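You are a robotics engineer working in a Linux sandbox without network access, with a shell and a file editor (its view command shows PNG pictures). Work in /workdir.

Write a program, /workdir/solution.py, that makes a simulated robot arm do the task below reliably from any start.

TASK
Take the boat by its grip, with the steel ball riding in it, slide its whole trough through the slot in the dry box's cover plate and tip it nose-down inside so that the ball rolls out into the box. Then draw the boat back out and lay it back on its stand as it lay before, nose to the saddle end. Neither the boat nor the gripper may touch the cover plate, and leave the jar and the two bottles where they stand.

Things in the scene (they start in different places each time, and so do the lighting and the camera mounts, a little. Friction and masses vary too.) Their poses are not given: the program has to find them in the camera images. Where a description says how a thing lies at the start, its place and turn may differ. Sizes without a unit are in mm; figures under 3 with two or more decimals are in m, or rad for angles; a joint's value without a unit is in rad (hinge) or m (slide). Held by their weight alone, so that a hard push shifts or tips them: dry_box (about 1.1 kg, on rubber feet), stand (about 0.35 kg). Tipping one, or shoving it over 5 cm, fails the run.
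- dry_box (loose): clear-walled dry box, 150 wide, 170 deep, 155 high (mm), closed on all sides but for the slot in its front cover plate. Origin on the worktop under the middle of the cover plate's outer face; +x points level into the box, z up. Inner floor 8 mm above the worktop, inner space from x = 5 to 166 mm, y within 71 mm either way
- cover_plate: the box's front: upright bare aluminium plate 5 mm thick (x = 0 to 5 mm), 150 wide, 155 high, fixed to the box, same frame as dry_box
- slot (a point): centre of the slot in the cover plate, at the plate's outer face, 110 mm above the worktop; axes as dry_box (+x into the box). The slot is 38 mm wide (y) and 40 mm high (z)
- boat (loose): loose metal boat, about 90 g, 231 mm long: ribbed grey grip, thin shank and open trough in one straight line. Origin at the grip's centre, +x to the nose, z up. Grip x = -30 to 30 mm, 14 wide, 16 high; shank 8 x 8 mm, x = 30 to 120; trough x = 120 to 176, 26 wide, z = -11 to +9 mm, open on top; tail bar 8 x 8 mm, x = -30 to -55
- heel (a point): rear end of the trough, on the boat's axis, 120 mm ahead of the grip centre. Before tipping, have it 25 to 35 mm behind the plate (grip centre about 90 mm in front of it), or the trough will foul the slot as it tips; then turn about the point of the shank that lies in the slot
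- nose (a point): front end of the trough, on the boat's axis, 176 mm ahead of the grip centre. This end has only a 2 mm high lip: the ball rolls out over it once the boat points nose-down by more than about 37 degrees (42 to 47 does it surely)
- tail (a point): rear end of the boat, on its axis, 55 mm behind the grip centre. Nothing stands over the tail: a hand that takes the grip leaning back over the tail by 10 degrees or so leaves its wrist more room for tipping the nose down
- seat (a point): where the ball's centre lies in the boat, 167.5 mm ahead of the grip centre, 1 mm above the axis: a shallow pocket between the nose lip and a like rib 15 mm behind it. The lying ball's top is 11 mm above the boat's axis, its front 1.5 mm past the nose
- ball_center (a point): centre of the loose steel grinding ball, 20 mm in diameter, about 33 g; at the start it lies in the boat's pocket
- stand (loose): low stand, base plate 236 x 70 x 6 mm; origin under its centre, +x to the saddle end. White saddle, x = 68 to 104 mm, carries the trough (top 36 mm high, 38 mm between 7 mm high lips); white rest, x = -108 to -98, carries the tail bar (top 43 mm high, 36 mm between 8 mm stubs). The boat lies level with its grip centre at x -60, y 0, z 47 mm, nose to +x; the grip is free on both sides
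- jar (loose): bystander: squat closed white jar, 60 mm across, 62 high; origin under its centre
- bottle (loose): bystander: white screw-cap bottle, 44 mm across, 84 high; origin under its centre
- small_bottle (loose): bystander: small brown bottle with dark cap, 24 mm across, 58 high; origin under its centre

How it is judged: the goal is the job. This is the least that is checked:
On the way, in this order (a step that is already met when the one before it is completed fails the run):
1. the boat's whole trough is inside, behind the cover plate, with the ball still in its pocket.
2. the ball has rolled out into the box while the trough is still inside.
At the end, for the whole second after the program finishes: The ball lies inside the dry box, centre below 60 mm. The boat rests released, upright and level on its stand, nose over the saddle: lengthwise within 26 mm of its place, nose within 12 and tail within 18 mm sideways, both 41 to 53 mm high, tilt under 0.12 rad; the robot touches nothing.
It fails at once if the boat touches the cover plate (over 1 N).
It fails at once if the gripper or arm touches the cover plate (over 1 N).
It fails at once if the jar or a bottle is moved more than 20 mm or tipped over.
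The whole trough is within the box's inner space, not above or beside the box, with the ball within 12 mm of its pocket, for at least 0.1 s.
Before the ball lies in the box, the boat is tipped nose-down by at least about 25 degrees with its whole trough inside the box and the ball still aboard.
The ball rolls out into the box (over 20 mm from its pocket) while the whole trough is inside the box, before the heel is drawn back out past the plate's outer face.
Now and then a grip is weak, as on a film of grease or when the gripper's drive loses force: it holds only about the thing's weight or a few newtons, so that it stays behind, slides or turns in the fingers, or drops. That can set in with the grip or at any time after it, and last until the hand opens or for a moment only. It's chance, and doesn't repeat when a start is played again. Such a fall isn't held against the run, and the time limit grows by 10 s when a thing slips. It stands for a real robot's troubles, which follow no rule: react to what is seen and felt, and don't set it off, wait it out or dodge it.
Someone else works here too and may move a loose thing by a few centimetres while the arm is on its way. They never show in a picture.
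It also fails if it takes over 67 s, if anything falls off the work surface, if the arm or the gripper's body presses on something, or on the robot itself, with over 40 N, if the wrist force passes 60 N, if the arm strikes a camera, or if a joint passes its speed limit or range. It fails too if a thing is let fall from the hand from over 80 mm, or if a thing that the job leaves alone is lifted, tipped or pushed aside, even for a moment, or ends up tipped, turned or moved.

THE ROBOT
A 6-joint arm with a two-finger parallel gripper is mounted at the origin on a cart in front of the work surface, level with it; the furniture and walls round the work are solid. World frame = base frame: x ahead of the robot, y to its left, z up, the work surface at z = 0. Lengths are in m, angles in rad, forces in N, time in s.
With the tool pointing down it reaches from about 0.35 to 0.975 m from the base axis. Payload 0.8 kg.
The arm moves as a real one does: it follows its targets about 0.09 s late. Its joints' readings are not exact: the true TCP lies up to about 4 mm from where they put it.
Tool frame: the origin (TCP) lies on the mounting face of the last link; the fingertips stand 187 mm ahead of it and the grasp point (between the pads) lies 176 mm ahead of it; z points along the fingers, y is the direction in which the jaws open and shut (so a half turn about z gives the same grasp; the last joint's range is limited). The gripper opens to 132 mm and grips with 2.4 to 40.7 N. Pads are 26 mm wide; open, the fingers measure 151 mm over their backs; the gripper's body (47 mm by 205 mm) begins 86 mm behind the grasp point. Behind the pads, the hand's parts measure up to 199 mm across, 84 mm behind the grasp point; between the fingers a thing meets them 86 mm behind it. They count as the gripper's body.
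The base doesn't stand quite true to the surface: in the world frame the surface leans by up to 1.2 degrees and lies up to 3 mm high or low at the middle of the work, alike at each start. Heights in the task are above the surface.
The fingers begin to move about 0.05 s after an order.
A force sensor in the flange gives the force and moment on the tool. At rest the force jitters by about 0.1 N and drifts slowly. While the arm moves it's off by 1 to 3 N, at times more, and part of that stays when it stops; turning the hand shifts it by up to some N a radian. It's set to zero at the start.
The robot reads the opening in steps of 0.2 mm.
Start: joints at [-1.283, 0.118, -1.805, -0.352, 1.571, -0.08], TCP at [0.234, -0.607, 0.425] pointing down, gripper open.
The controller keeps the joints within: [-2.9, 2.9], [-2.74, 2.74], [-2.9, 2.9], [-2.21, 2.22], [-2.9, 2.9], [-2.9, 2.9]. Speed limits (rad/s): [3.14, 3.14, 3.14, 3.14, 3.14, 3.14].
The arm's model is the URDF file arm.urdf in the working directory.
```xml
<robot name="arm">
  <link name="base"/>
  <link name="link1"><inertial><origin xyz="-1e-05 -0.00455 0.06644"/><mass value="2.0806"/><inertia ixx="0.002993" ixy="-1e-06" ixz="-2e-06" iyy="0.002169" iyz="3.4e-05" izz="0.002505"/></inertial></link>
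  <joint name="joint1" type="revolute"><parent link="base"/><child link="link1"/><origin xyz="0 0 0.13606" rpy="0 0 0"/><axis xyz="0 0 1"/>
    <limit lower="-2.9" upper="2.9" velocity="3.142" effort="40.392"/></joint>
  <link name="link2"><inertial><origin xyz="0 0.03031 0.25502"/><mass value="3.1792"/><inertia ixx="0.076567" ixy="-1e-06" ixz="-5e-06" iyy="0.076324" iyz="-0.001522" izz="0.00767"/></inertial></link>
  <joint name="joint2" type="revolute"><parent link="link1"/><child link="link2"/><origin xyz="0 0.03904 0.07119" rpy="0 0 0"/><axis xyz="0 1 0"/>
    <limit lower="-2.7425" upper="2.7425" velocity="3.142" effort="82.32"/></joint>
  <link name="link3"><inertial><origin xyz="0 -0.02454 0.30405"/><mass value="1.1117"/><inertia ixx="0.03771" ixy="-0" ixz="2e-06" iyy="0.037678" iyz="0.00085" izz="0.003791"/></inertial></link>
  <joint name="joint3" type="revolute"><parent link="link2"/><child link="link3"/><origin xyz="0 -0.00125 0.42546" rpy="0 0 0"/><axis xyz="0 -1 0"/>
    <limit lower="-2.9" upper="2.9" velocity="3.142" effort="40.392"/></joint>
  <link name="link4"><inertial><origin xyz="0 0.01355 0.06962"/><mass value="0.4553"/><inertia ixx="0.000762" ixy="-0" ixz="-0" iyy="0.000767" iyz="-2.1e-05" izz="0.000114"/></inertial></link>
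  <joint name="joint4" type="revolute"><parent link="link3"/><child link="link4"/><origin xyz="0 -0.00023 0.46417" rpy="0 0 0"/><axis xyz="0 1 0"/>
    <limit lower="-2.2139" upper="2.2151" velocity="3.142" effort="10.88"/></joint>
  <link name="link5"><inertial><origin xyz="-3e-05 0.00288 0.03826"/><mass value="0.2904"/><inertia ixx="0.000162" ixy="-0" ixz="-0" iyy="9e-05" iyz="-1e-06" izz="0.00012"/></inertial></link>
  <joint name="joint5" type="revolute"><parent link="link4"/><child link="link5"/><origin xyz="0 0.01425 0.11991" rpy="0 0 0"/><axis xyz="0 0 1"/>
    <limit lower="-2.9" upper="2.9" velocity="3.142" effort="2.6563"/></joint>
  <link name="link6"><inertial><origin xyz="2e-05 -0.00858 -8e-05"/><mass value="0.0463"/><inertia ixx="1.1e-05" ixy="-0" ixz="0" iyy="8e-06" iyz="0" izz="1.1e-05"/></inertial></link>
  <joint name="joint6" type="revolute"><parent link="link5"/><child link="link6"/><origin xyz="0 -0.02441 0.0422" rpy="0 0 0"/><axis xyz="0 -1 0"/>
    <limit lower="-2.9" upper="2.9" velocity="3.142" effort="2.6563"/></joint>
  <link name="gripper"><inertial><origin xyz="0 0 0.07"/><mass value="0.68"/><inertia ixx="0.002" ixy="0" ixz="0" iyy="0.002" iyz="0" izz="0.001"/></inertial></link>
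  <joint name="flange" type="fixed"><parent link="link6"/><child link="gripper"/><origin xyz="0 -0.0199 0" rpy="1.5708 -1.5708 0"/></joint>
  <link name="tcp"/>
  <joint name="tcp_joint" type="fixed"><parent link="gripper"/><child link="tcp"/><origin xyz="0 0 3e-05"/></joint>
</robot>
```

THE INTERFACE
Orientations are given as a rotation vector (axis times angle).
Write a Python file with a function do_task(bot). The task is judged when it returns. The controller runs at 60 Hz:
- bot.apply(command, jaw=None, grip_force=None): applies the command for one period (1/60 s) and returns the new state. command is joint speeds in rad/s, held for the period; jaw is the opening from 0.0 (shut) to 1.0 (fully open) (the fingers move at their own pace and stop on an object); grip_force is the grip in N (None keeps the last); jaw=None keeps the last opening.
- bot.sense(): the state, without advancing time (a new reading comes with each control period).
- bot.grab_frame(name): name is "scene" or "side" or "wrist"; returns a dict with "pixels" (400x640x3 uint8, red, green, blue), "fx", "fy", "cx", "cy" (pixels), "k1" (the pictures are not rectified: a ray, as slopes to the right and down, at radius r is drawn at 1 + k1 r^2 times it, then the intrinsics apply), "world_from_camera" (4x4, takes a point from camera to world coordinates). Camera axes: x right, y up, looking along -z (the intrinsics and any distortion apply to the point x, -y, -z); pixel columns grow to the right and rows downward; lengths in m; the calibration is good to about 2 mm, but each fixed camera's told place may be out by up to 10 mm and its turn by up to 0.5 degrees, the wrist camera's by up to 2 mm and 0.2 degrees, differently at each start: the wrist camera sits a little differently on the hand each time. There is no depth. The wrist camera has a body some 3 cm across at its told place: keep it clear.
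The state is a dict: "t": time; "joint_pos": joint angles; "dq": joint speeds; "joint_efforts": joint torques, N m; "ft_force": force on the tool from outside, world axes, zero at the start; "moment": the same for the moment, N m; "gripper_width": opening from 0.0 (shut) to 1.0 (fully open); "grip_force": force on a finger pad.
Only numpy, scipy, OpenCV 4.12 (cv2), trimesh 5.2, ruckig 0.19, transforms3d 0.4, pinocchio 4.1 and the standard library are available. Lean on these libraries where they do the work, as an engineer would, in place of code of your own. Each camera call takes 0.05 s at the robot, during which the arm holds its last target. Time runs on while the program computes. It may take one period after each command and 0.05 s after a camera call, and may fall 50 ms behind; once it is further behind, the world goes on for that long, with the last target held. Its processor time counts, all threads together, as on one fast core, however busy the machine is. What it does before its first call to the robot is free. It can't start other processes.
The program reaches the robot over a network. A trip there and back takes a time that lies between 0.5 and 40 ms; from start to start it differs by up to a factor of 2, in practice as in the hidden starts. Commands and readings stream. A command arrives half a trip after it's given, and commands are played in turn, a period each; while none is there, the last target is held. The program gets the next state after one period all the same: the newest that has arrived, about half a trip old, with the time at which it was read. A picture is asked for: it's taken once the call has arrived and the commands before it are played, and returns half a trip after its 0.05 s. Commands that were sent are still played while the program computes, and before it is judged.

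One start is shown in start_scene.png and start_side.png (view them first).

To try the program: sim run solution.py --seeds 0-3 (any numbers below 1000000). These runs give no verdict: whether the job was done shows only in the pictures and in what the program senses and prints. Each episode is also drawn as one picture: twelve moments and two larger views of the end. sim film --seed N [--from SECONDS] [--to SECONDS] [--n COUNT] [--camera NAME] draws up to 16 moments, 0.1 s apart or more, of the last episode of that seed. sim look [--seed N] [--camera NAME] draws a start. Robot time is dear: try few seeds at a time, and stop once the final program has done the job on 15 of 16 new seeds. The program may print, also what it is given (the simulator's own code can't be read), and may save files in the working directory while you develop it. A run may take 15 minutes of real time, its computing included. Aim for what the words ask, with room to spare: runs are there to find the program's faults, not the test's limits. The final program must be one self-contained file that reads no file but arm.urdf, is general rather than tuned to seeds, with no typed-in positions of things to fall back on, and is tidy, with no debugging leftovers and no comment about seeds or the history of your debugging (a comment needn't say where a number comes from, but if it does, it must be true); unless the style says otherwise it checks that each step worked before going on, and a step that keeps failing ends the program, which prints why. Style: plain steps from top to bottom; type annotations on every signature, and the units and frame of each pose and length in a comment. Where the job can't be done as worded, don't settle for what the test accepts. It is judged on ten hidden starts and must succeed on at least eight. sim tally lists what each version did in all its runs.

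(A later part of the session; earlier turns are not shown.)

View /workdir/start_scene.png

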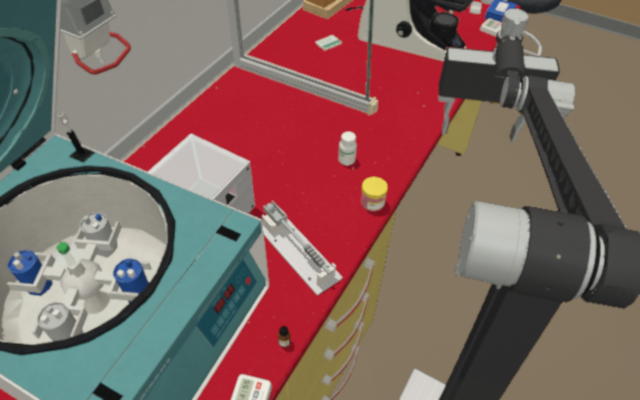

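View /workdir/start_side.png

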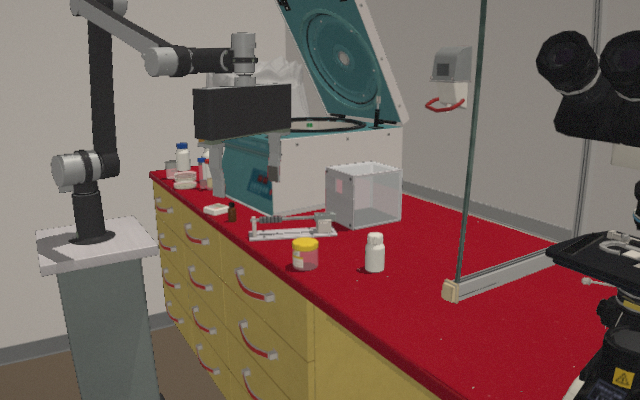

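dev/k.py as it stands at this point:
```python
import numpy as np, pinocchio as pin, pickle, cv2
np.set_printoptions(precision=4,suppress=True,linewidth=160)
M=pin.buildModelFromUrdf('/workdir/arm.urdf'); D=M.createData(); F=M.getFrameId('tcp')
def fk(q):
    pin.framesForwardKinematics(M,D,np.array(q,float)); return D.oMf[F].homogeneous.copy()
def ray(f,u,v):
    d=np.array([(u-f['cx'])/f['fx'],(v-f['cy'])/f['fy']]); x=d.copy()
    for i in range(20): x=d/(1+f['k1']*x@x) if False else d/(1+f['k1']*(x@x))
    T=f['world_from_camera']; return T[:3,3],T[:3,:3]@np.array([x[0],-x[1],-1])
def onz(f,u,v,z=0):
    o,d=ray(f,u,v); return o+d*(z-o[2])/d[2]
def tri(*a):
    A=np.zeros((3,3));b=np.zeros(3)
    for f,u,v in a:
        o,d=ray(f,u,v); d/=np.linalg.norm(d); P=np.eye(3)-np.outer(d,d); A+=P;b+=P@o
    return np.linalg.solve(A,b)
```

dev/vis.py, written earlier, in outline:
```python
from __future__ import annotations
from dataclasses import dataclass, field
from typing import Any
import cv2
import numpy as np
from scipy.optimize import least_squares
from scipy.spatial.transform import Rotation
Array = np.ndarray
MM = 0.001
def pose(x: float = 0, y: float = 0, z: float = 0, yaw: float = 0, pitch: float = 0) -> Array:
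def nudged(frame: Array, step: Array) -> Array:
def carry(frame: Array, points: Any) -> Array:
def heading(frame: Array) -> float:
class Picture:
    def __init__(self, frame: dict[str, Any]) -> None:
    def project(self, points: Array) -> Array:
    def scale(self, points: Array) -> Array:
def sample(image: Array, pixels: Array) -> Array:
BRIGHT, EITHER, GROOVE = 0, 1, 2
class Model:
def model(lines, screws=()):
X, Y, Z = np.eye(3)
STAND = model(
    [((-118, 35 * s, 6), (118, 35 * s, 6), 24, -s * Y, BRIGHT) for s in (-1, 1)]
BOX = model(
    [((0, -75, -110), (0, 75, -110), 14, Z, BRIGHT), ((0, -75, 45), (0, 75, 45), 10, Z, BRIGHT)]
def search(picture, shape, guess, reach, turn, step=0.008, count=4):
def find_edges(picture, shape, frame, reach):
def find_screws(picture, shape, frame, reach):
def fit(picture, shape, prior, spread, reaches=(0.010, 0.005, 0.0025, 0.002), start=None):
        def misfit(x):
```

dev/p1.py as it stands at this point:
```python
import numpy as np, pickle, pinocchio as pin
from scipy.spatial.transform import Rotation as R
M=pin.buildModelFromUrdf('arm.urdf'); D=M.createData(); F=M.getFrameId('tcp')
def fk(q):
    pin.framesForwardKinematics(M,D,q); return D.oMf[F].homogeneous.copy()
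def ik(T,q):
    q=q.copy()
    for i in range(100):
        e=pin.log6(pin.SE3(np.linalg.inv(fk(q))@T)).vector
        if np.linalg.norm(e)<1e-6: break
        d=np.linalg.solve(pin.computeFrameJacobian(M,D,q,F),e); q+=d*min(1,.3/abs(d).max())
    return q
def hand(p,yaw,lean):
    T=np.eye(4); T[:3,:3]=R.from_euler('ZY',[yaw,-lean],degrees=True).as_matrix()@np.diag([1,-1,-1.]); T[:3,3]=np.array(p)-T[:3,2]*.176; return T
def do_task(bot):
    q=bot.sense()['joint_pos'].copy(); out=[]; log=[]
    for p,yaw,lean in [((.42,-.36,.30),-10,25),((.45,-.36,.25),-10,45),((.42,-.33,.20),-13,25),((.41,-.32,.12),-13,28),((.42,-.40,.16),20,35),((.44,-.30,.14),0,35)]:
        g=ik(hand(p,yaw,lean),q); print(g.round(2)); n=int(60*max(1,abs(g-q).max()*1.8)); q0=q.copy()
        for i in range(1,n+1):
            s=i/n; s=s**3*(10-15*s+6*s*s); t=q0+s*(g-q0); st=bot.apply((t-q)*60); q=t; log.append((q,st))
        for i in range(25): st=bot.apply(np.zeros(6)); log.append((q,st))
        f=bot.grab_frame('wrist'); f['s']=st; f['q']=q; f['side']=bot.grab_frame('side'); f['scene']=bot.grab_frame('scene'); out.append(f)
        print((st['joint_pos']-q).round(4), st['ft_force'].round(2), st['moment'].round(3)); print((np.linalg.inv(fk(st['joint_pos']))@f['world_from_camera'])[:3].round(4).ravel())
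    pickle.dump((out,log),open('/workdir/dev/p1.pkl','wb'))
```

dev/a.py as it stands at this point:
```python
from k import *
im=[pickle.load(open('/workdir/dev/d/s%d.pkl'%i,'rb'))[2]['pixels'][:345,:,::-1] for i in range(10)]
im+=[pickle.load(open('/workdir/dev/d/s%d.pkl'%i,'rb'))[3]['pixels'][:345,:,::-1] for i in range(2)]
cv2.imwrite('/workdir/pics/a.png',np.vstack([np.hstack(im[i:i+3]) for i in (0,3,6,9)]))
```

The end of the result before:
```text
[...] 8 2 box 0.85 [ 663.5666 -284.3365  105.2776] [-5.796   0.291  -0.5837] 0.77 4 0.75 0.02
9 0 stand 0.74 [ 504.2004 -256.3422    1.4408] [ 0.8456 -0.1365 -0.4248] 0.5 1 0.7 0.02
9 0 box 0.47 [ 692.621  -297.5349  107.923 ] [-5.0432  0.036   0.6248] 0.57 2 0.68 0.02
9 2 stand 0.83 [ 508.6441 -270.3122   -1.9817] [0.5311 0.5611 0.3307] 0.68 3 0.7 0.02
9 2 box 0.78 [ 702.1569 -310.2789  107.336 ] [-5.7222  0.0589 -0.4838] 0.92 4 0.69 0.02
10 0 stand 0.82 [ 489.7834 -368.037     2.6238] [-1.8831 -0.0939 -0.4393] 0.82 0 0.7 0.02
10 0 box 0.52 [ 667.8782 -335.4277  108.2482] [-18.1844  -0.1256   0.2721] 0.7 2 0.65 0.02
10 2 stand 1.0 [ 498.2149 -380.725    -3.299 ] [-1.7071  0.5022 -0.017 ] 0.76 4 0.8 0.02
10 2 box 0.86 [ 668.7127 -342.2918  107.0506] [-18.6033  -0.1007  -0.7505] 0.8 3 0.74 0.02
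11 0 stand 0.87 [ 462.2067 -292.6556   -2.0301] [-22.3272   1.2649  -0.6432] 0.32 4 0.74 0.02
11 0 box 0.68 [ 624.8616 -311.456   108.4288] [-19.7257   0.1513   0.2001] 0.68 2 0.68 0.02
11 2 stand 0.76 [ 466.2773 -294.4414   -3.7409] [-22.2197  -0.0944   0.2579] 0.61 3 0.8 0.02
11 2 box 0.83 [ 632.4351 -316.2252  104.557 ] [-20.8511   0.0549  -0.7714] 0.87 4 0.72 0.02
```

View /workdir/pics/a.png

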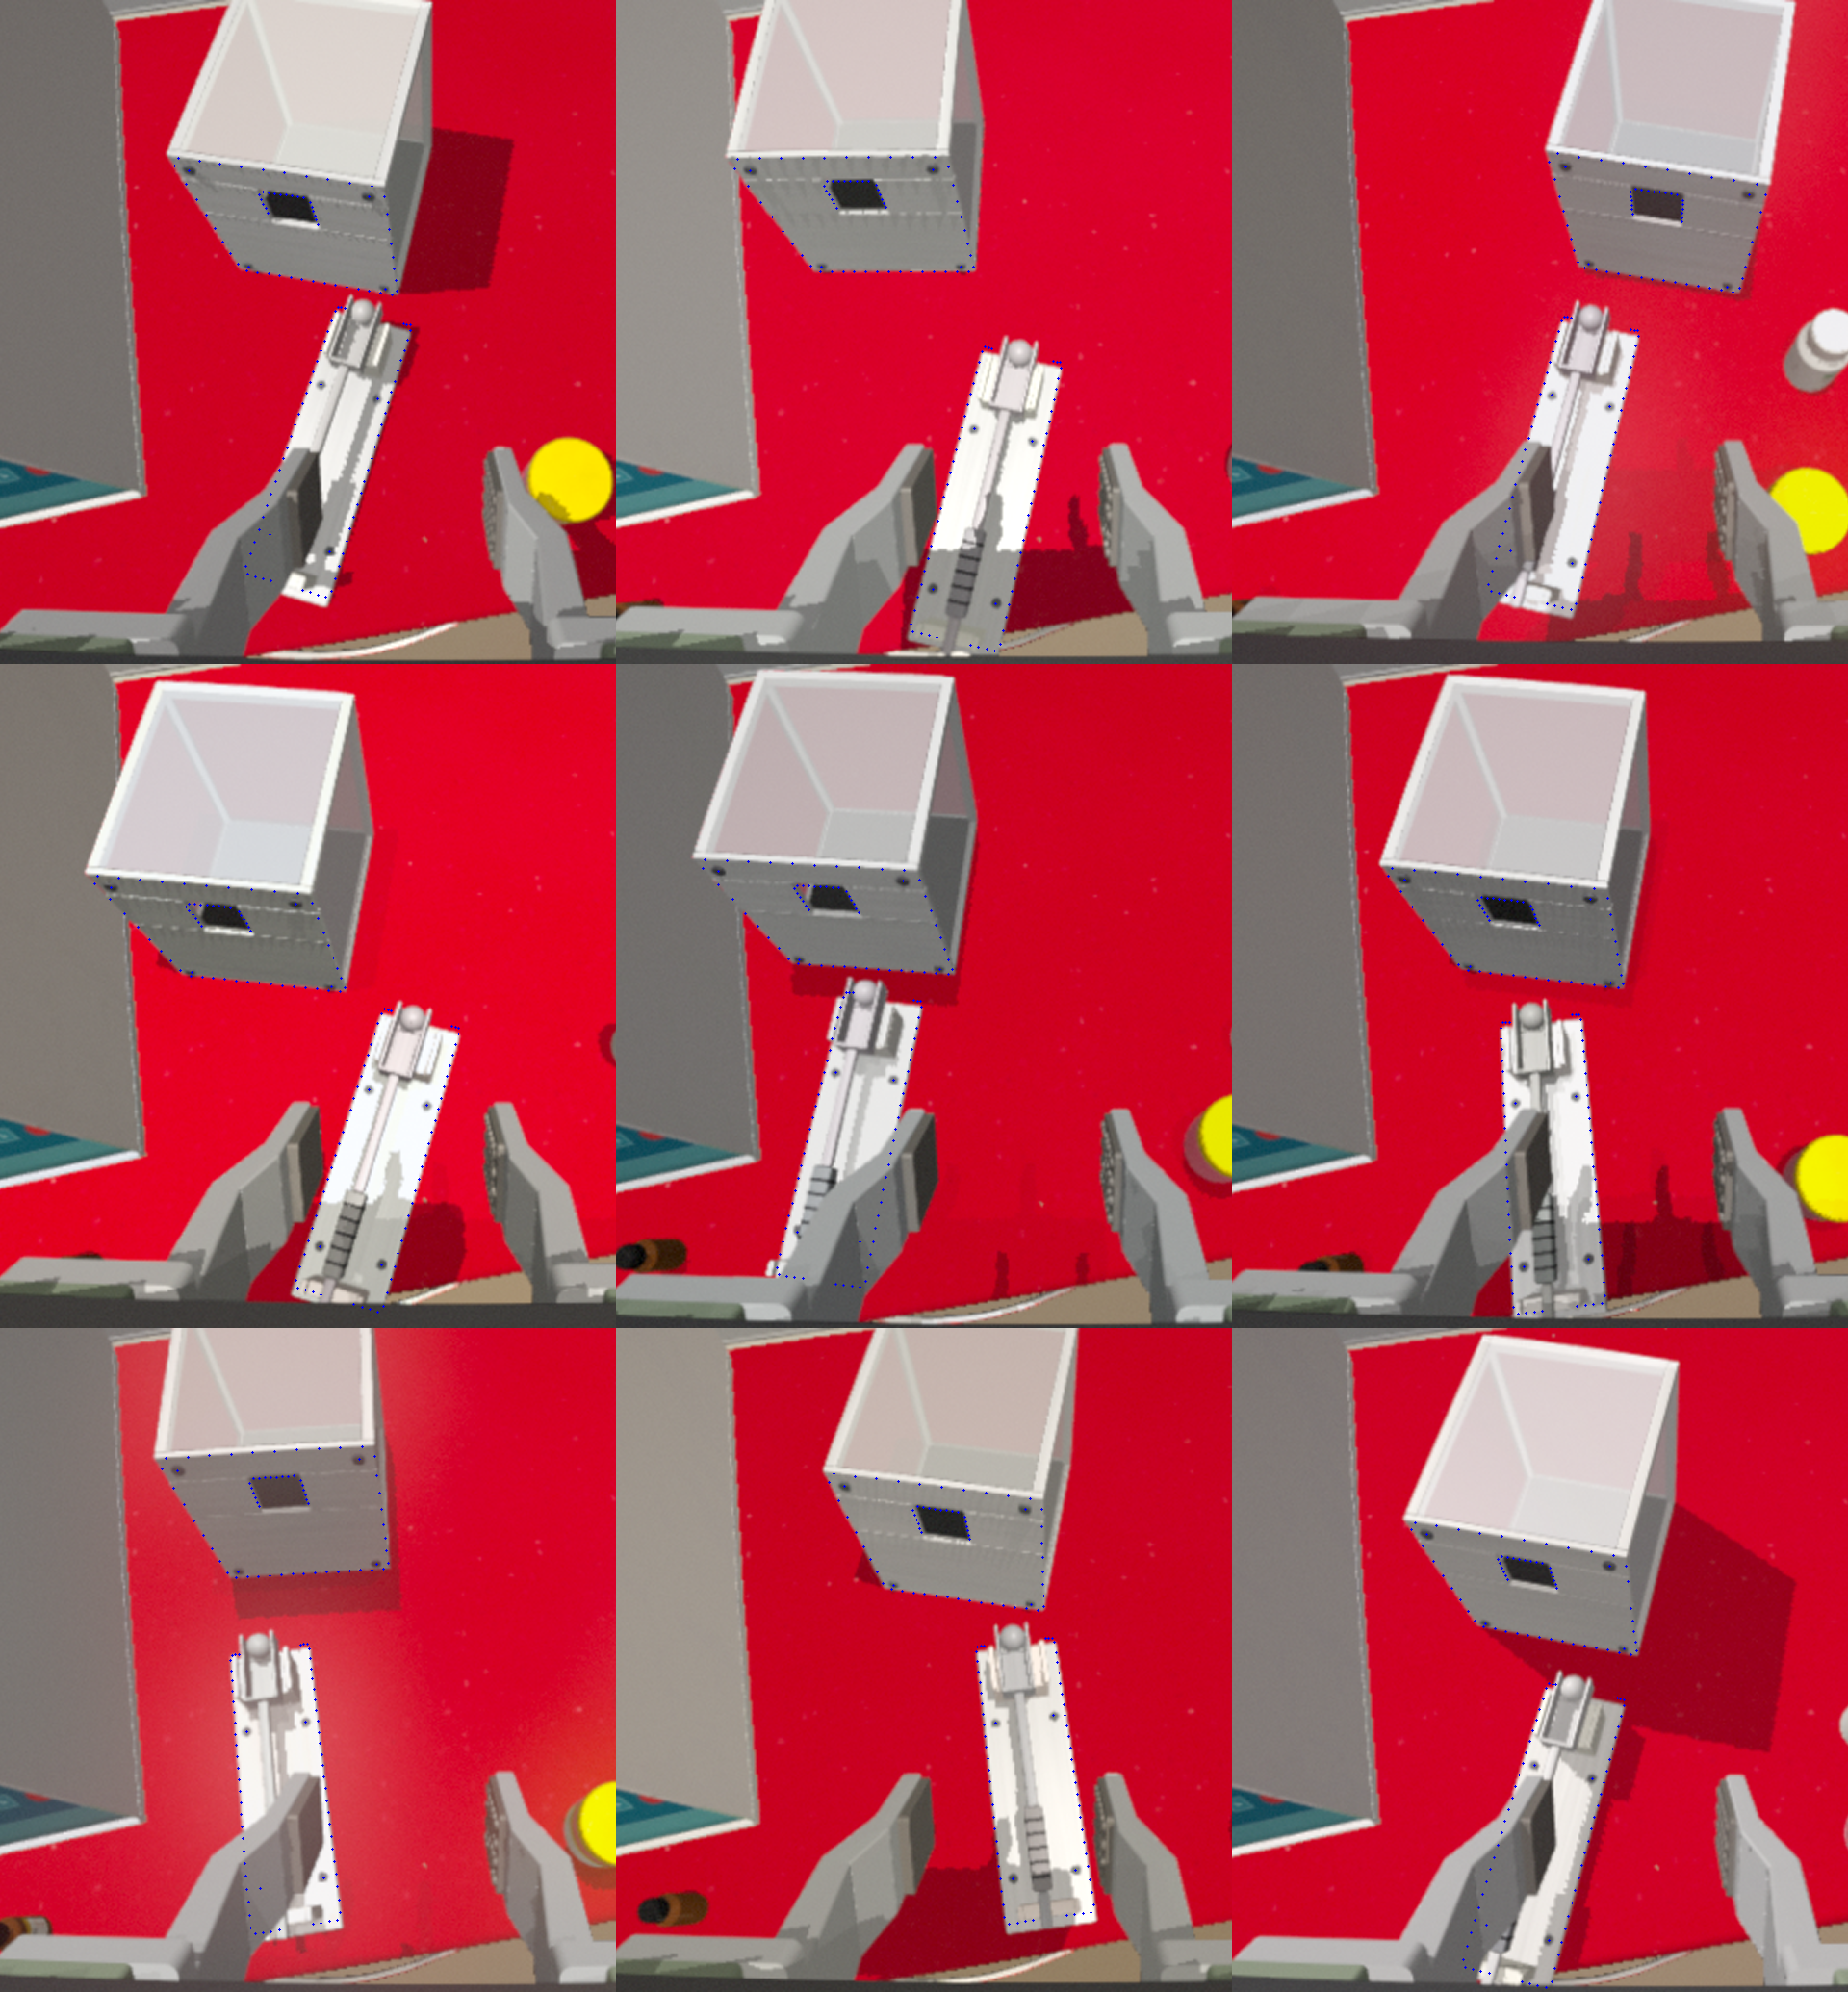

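```bash
cd /workdir/dev; cat > a.py <<'E'
from k import *
from vis import *
o,l=pickle.load(open('/workdir/dev/p1.pkl','rb'))
def rect(p,T,xr,yr,z,k=5):
    xs=np.arange(xr[0],xr[1],1/k); ys=np.arange(yr[1],yr[0],-1/k)
    P=np.stack(np.meshgrid(xs,ys,[z]),-1)[:,:,0]*MM
    im=np.nan_to_num(sample(p.rgb,p.project(carry(T,P))))[...,::-1].astype(np.uint8).copy()
    for x in range(int(np.ceil(xr[0]/10))*10,xr[1],10):
        u=int((x-xr[0])*k); cv2.line(im,(u,0),(u,8),(255,0,0)); 
        if x%20==0: cv2.putText(im,str(x),(u-10,22),0,.4,(255,255,0))
    for y in range(int(np.ceil(yr[0]/10))*10,yr[1],10):
        v=int((yr[1]-y)*k); cv2.line(im,(0,v),(8,v),(255,0,0)); cv2.putText(im,str(y),(10,v+4),0,.4,(255,255,0))
    return im
STAND.screws[:,0]-=.005
SP=np.array([.03,.03,.004,.015,.015,.2])
for i in (2,3,4):
    p=Picture(o[i]); T,q,n,d=fit(p,STAND,pose(.476,-.343,0,np.radians(-14)),SP); print(T[:3,3],q,n,d[-1])
p=Picture(o[3]); T,q,n,d=fit(p,STAND,pose(.476,-.343,0,np.radians(-14)),SP)
B=T@pose(-.06,0,.047)
cv2.imwrite('/workdir/pics/a.png',np.vstack([rect(p,T,(-130,130),(-45,45),6),rect(p,B,(-70,190),(-35,35),8),rect(p,B,(-70,190),(-35,35),-4)]))
z=lambda a,k:cv2.resize(a[:,:,::-1],None,fx=k,fy=k,interpolation=cv2.INTER_CUBIC)
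cv2.imwrite('/workdir/pics/b.png',np.hstack([z(o[i]['pixels'][:340,:200],3) for i in (0,1,2)]))
E
python3 a.py
```

View /workdir/pics/a.png

View /workdir/pics/b.png

```text
[ 0.4771 -0.3425 -0.0017] 0.7580645161290323 4 [-0.0445  0.2225  0.1757  0.2254 -0.106  -0.1958  0.2925 -0.4598]
[ 0.4771 -0.3425 -0.0011] 0.7741935483870968 4 [-0.0521  0.1519  0.1681  0.3253 -0.1297 -0.3329  0.5416 -0.5864]
[ 0.4768 -0.3432 -0.0028] 0.5967741935483871 4 [-0.1634  0.1159  0.1691  0.4829  0.2017 -0.0263  0.5597 -0.0904]
```

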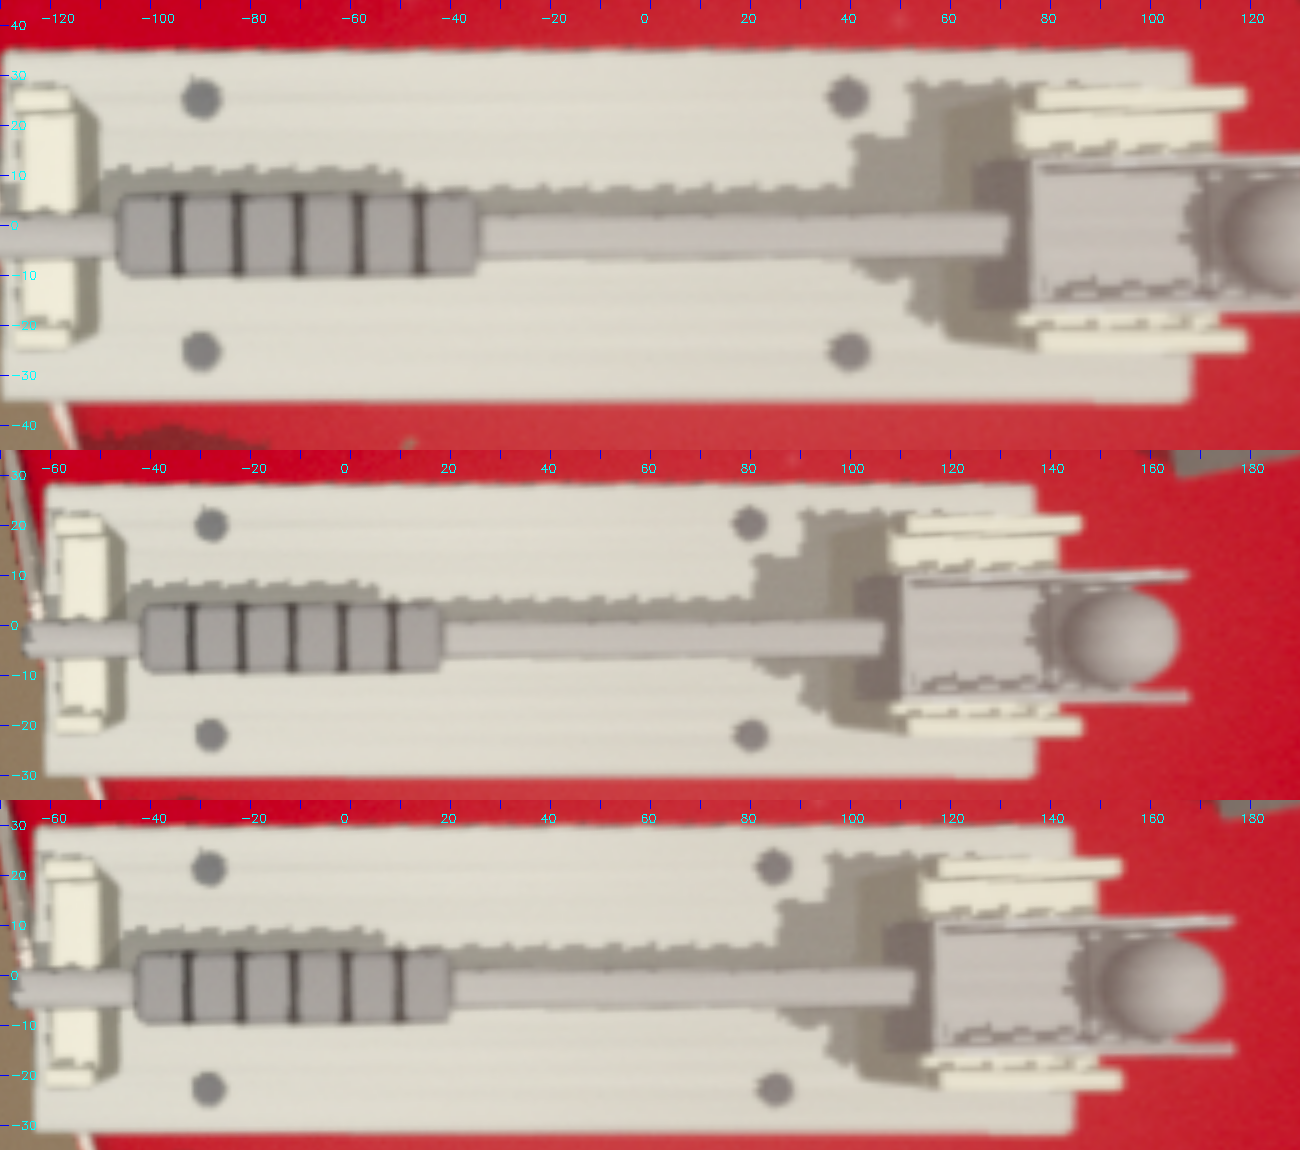

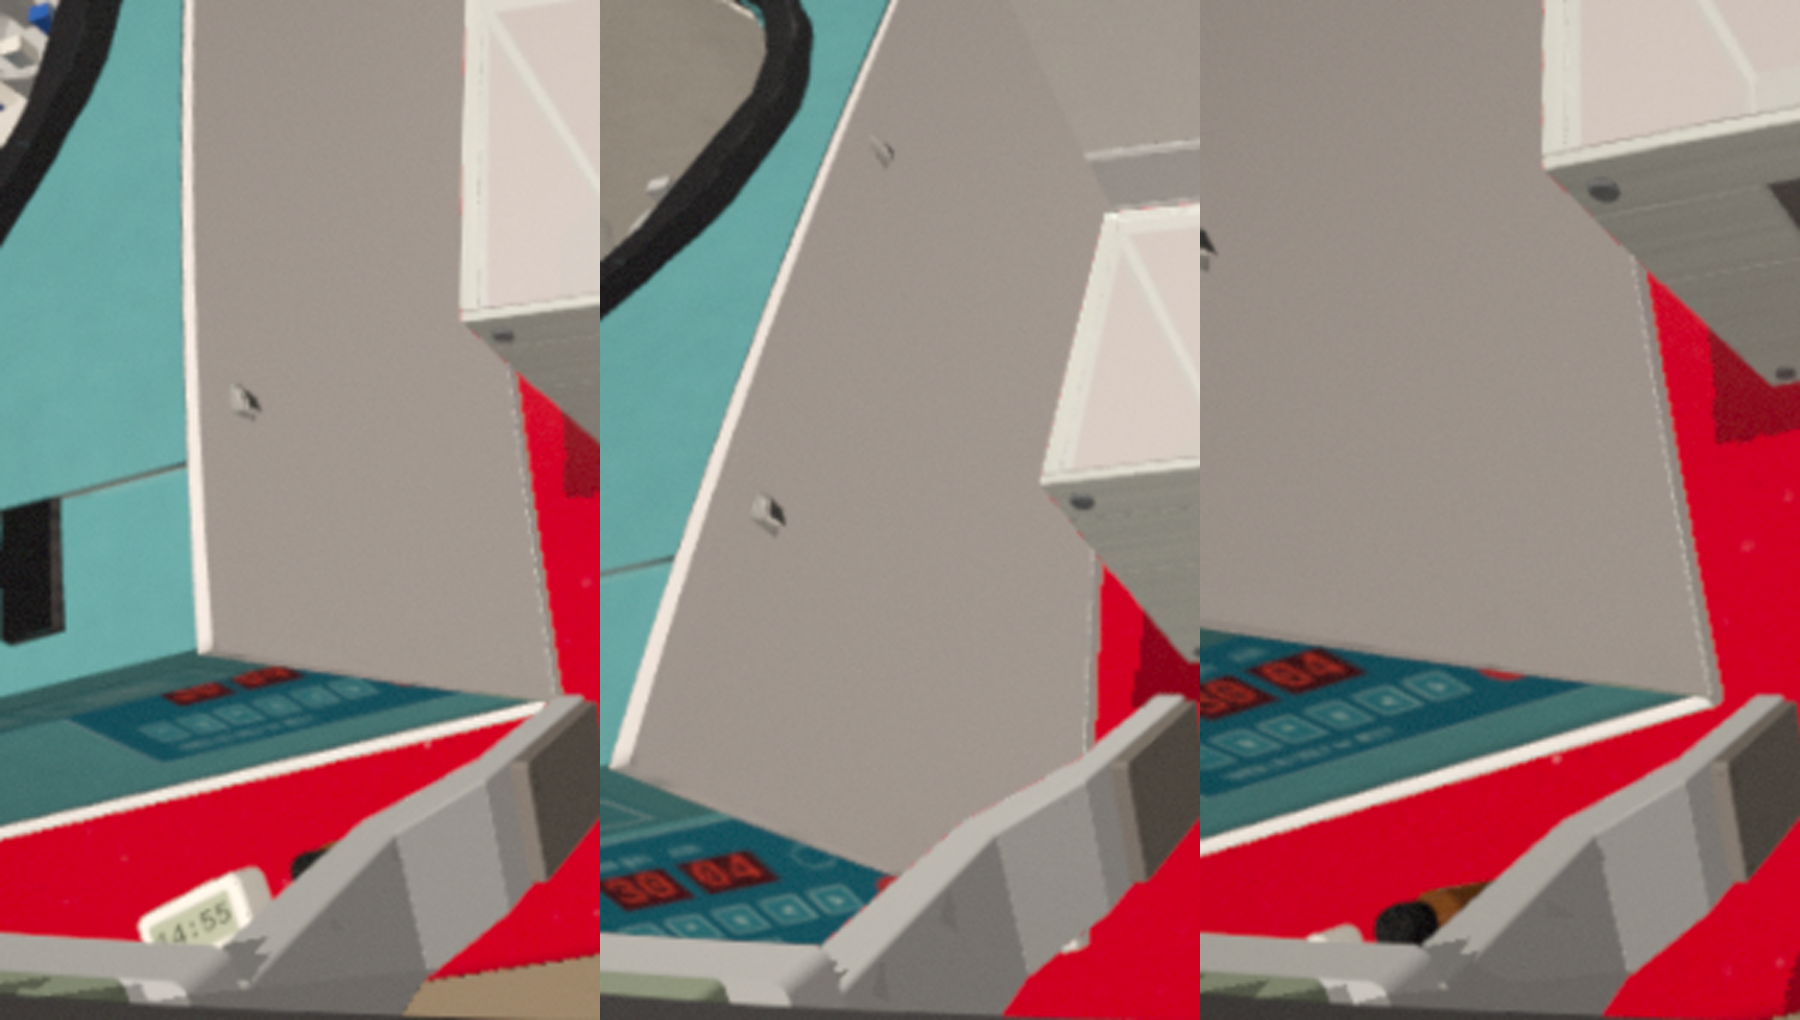

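```bash
cd /workdir/dev; cat > a.py <<'E'
from k import *
from scipy.optimize import least_squares
o,l=pickle.load(open('/workdir/dev/p1.pkl','rb'))
c=lambda i,u,v:(o[i],(u-600*i+.5)/3-.5,(v+.5)/3-.5)
print('corner',tri(c(0,212,652),c(1,630,766)),'bolt',tri(c(0,245,402),c(1,768,513),c(2,1200,245)),'seam',tri(c(0,186,464),c(1,675,557)))
print('top edge',[onz(*c(0,*p),.243) for p in [(212,652),(196,300),(193,10)]],[onz(*c(1,*p),.243) for p in [(630,766),(770,330),(895,5)]])
print('bottom',[onz(*c(2,*p),.02) for p in [(1720,700),(1650,280)]],[onz(*c(0,*p),.02) for p in [(560,690),(518,380)]])
print('front top',[onz(*c(0,*p),.243) for p in [(200,652),(0,697)]])
for i in range(10):
    d=pickle.load(open('/workdir/dev/d/s%d.pkl'%i,'rb')); print(onz(d[2],44,222,.243),onz(d[2],175,256,.02))
import p1
q0=np.array([-0.89,0.02,-2.51,-1.36,1.86,-0.6])
for p,y in [((.41,-.27,.047),-2),((.40,-.27,.047),-25),((.44,-.23,.047),-16),((.41,-.33,.047),-24),((.38,-.25,.047),-25),((.43,-.2,.11),-20),((.55,-.25,.11),-10)]:
    for lean in (25,30,35,40): print(p,y,lean,p1.ik(p1.hand(p,y,lean),q0))
E
ln -sf ../arm.urdf .; python3 a.py
```

```text
corner [ 0.4882 -0.1595  0.2397] bolt [ 0.5756 -0.1531  0.2197] seam [ 0.5469 -0.1516  0.2404]
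top edge [array([ 0.4872, -0.1622,  0.243 ]), array([ 0.5994, -0.1558,  0.243 ]), array([ 0.7129, -0.1483,  0.243 ])] [array([ 0.4866, -0.1635,  0.243 ]), array([ 0.628 , -0.1547,  0.243 ]), array([ 0.8343, -0.1417,  0.243 ])]
bottom [array([ 0.4874, -0.161 ,  0.02  ]), array([ 0.686, -0.151,  0.02 ])] [array([ 0.4954, -0.1616,  0.02  ]), array([ 0.676 , -0.1511,  0.02  ])]
front top [array([ 0.4878, -0.1585,  0.243 ]), array([ 0.4847, -0.0944,  0.243 ])]
[ 0.4877 -0.164   0.243 ] [ 0.4874 -0.1644  0.02  ]
[ 0.4877 -0.1639  0.243 ] [ 0.4874 -0.1644  0.02  ]
[ 0.4876 -0.164   0.243 ] [ 0.4873 -0.1644  0.02  ]
[ 0.4877 -0.164   0.243 ] [ 0.4874 -0.1644  0.02  ]
[ 0.4877 -0.1639  0.243 ] [ 0.4874 -0.1644  0.02  ]
[ 0.4876 -0.164   0.243 ] [ 0.4873 -0.1644  0.02  ]
[ 0.4877 -0.164   0.243 ] [ 0.4874 -0.1644  0.02  ]
[ 0.4876 -0.164   0.243 ] [ 0.4873 -0.1644  0.02  ]
[ 0.4877 -0.1639  0.243 ] [ 0.4874 -0.1644  0.02  ]
[ 0.4877 -0.164   0.243 ] [ 0.4874 -0.1644  0.02  ]
(0.41, -0.27, 0.047) -2 25 [-0.825   0.1886 -2.5613 -1.4962  1.8757 -0.741 ]
(0.41, -0.27, 0.047) -2 30 [-0.8554  0.2457 -2.5821 -1.632   1.9452 -0.7487]
(0.41, -0.27, 0.047) -2 35 [-0.8862  0.3165 -2.5957 -1.7738  2.0168 -0.7517]
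(0.41, -0.27, 0.047) -2 40 [-0.9168  0.4001 -2.6011 -1.9205  2.09   -0.7493]
(0.4, -0.27, 0.047) -25 25 [-0.764   0.2231 -2.6007 -1.6688  1.7072 -0.2989]
(0.4, -0.27, 0.047) -25 30 [-0.7788  0.3028 -2.6188 -1.8489  1.7395 -0.2995]
(0.4, -0.27, 0.047) -25 35 [-0.7942  0.3973 -2.6269 -2.0339  1.7731 -0.2972]
(0.4, -0.27, 0.047) -25 40 [-0.8099  0.5025 -2.6243 -2.2193  1.8076 -0.2917]
(0.44, -0.23, 0.047) -16 25 [-0.6559  0.2397 -2.5668 -1.6448  1.7269 -0.3442]
(0.44, -0.23, 0.047) -16 30 [-0.6721  0.3129 -2.5856 -1.8177  1.7634 -0.3446]
(0.44, -0.23, 0.047) -16 35 [-0.6889  0.4002 -2.5948 -1.9952  1.8013 -0.3417]
(0.44, -0.23, 0.047) -16 40 [-0.706   0.4982 -2.5938 -2.1736  1.8401 -0.3351]
(0.41, -0.33, 0.047) -24 25 [-0.8511  0.2784 -2.4936 -1.6018  1.7488 -0.396 ]
(0.41, -0.33, 0.047) -24 30 [-0.8682  0.3411 -2.5135 -1.7633  1.7897 -0.3956]
(0.41, -0.33, 0.047) -24 35 [-0.8857  0.4163 -2.5244 -1.9287  1.8319 -0.3915]
(0.41, -0.33, 0.047) -24 40 [-0.9034  0.5016 -2.5258 -2.0953  1.8749 -0.3833]
(0.38, -0.25, 0.047) -25 25 [-0.7624  0.1824 -2.6668 -1.6943  1.7066 -0.2973]
(0.38, -0.25, 0.047) -25 30 [-0.7783  0.2746 -2.6838 -1.8858  1.7393 -0.299 ]
(0.38, -0.25, 0.047) -25 35 [-0.7949  0.384  -2.6901 -2.0837  1.7735 -0.2979]
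(0.38, -0.25, 0.047) -25 40 [-0.8121  0.5047 -2.6852 -2.2818  1.8089 -0.2935]
(0.43, -0.2, 0.11) -20 25 [-0.5926 -0.053  -2.6185 -1.4197  1.6729 -0.2215]
(0.43, -0.2, 0.11) -20 30 [-0.604   0.0084 -2.6496 -1.5967  1.6972 -0.222 ]
(0.43, -0.2, 0.11) -20 35 [-0.6158  0.0906 -2.6719 -1.7857  1.7226 -0.2202]
(0.43, -0.2, 0.11) -20 40 [-0.628   0.1921 -2.6838 -1.9838  1.7487 -0.216 ]
(0.55, -0.25, 0.11) -10 25 [-0.5727  0.2182 -2.3003 -1.3537  1.7354 -0.3642]
(0.55, -0.25, 0.11) -10 30 [-0.586   0.2541 -2.3307 -1.5007  1.7721 -0.3613]
(0.55, -0.25, 0.11) -10 35 [-0.5995  0.3012 -2.3536 -1.6519  1.8095 -0.355 ]
(0.55, -0.25, 0.11) -10 40 [-0.613   0.3589 -2.3682 -1.806   1.8472 -0.3448]
```

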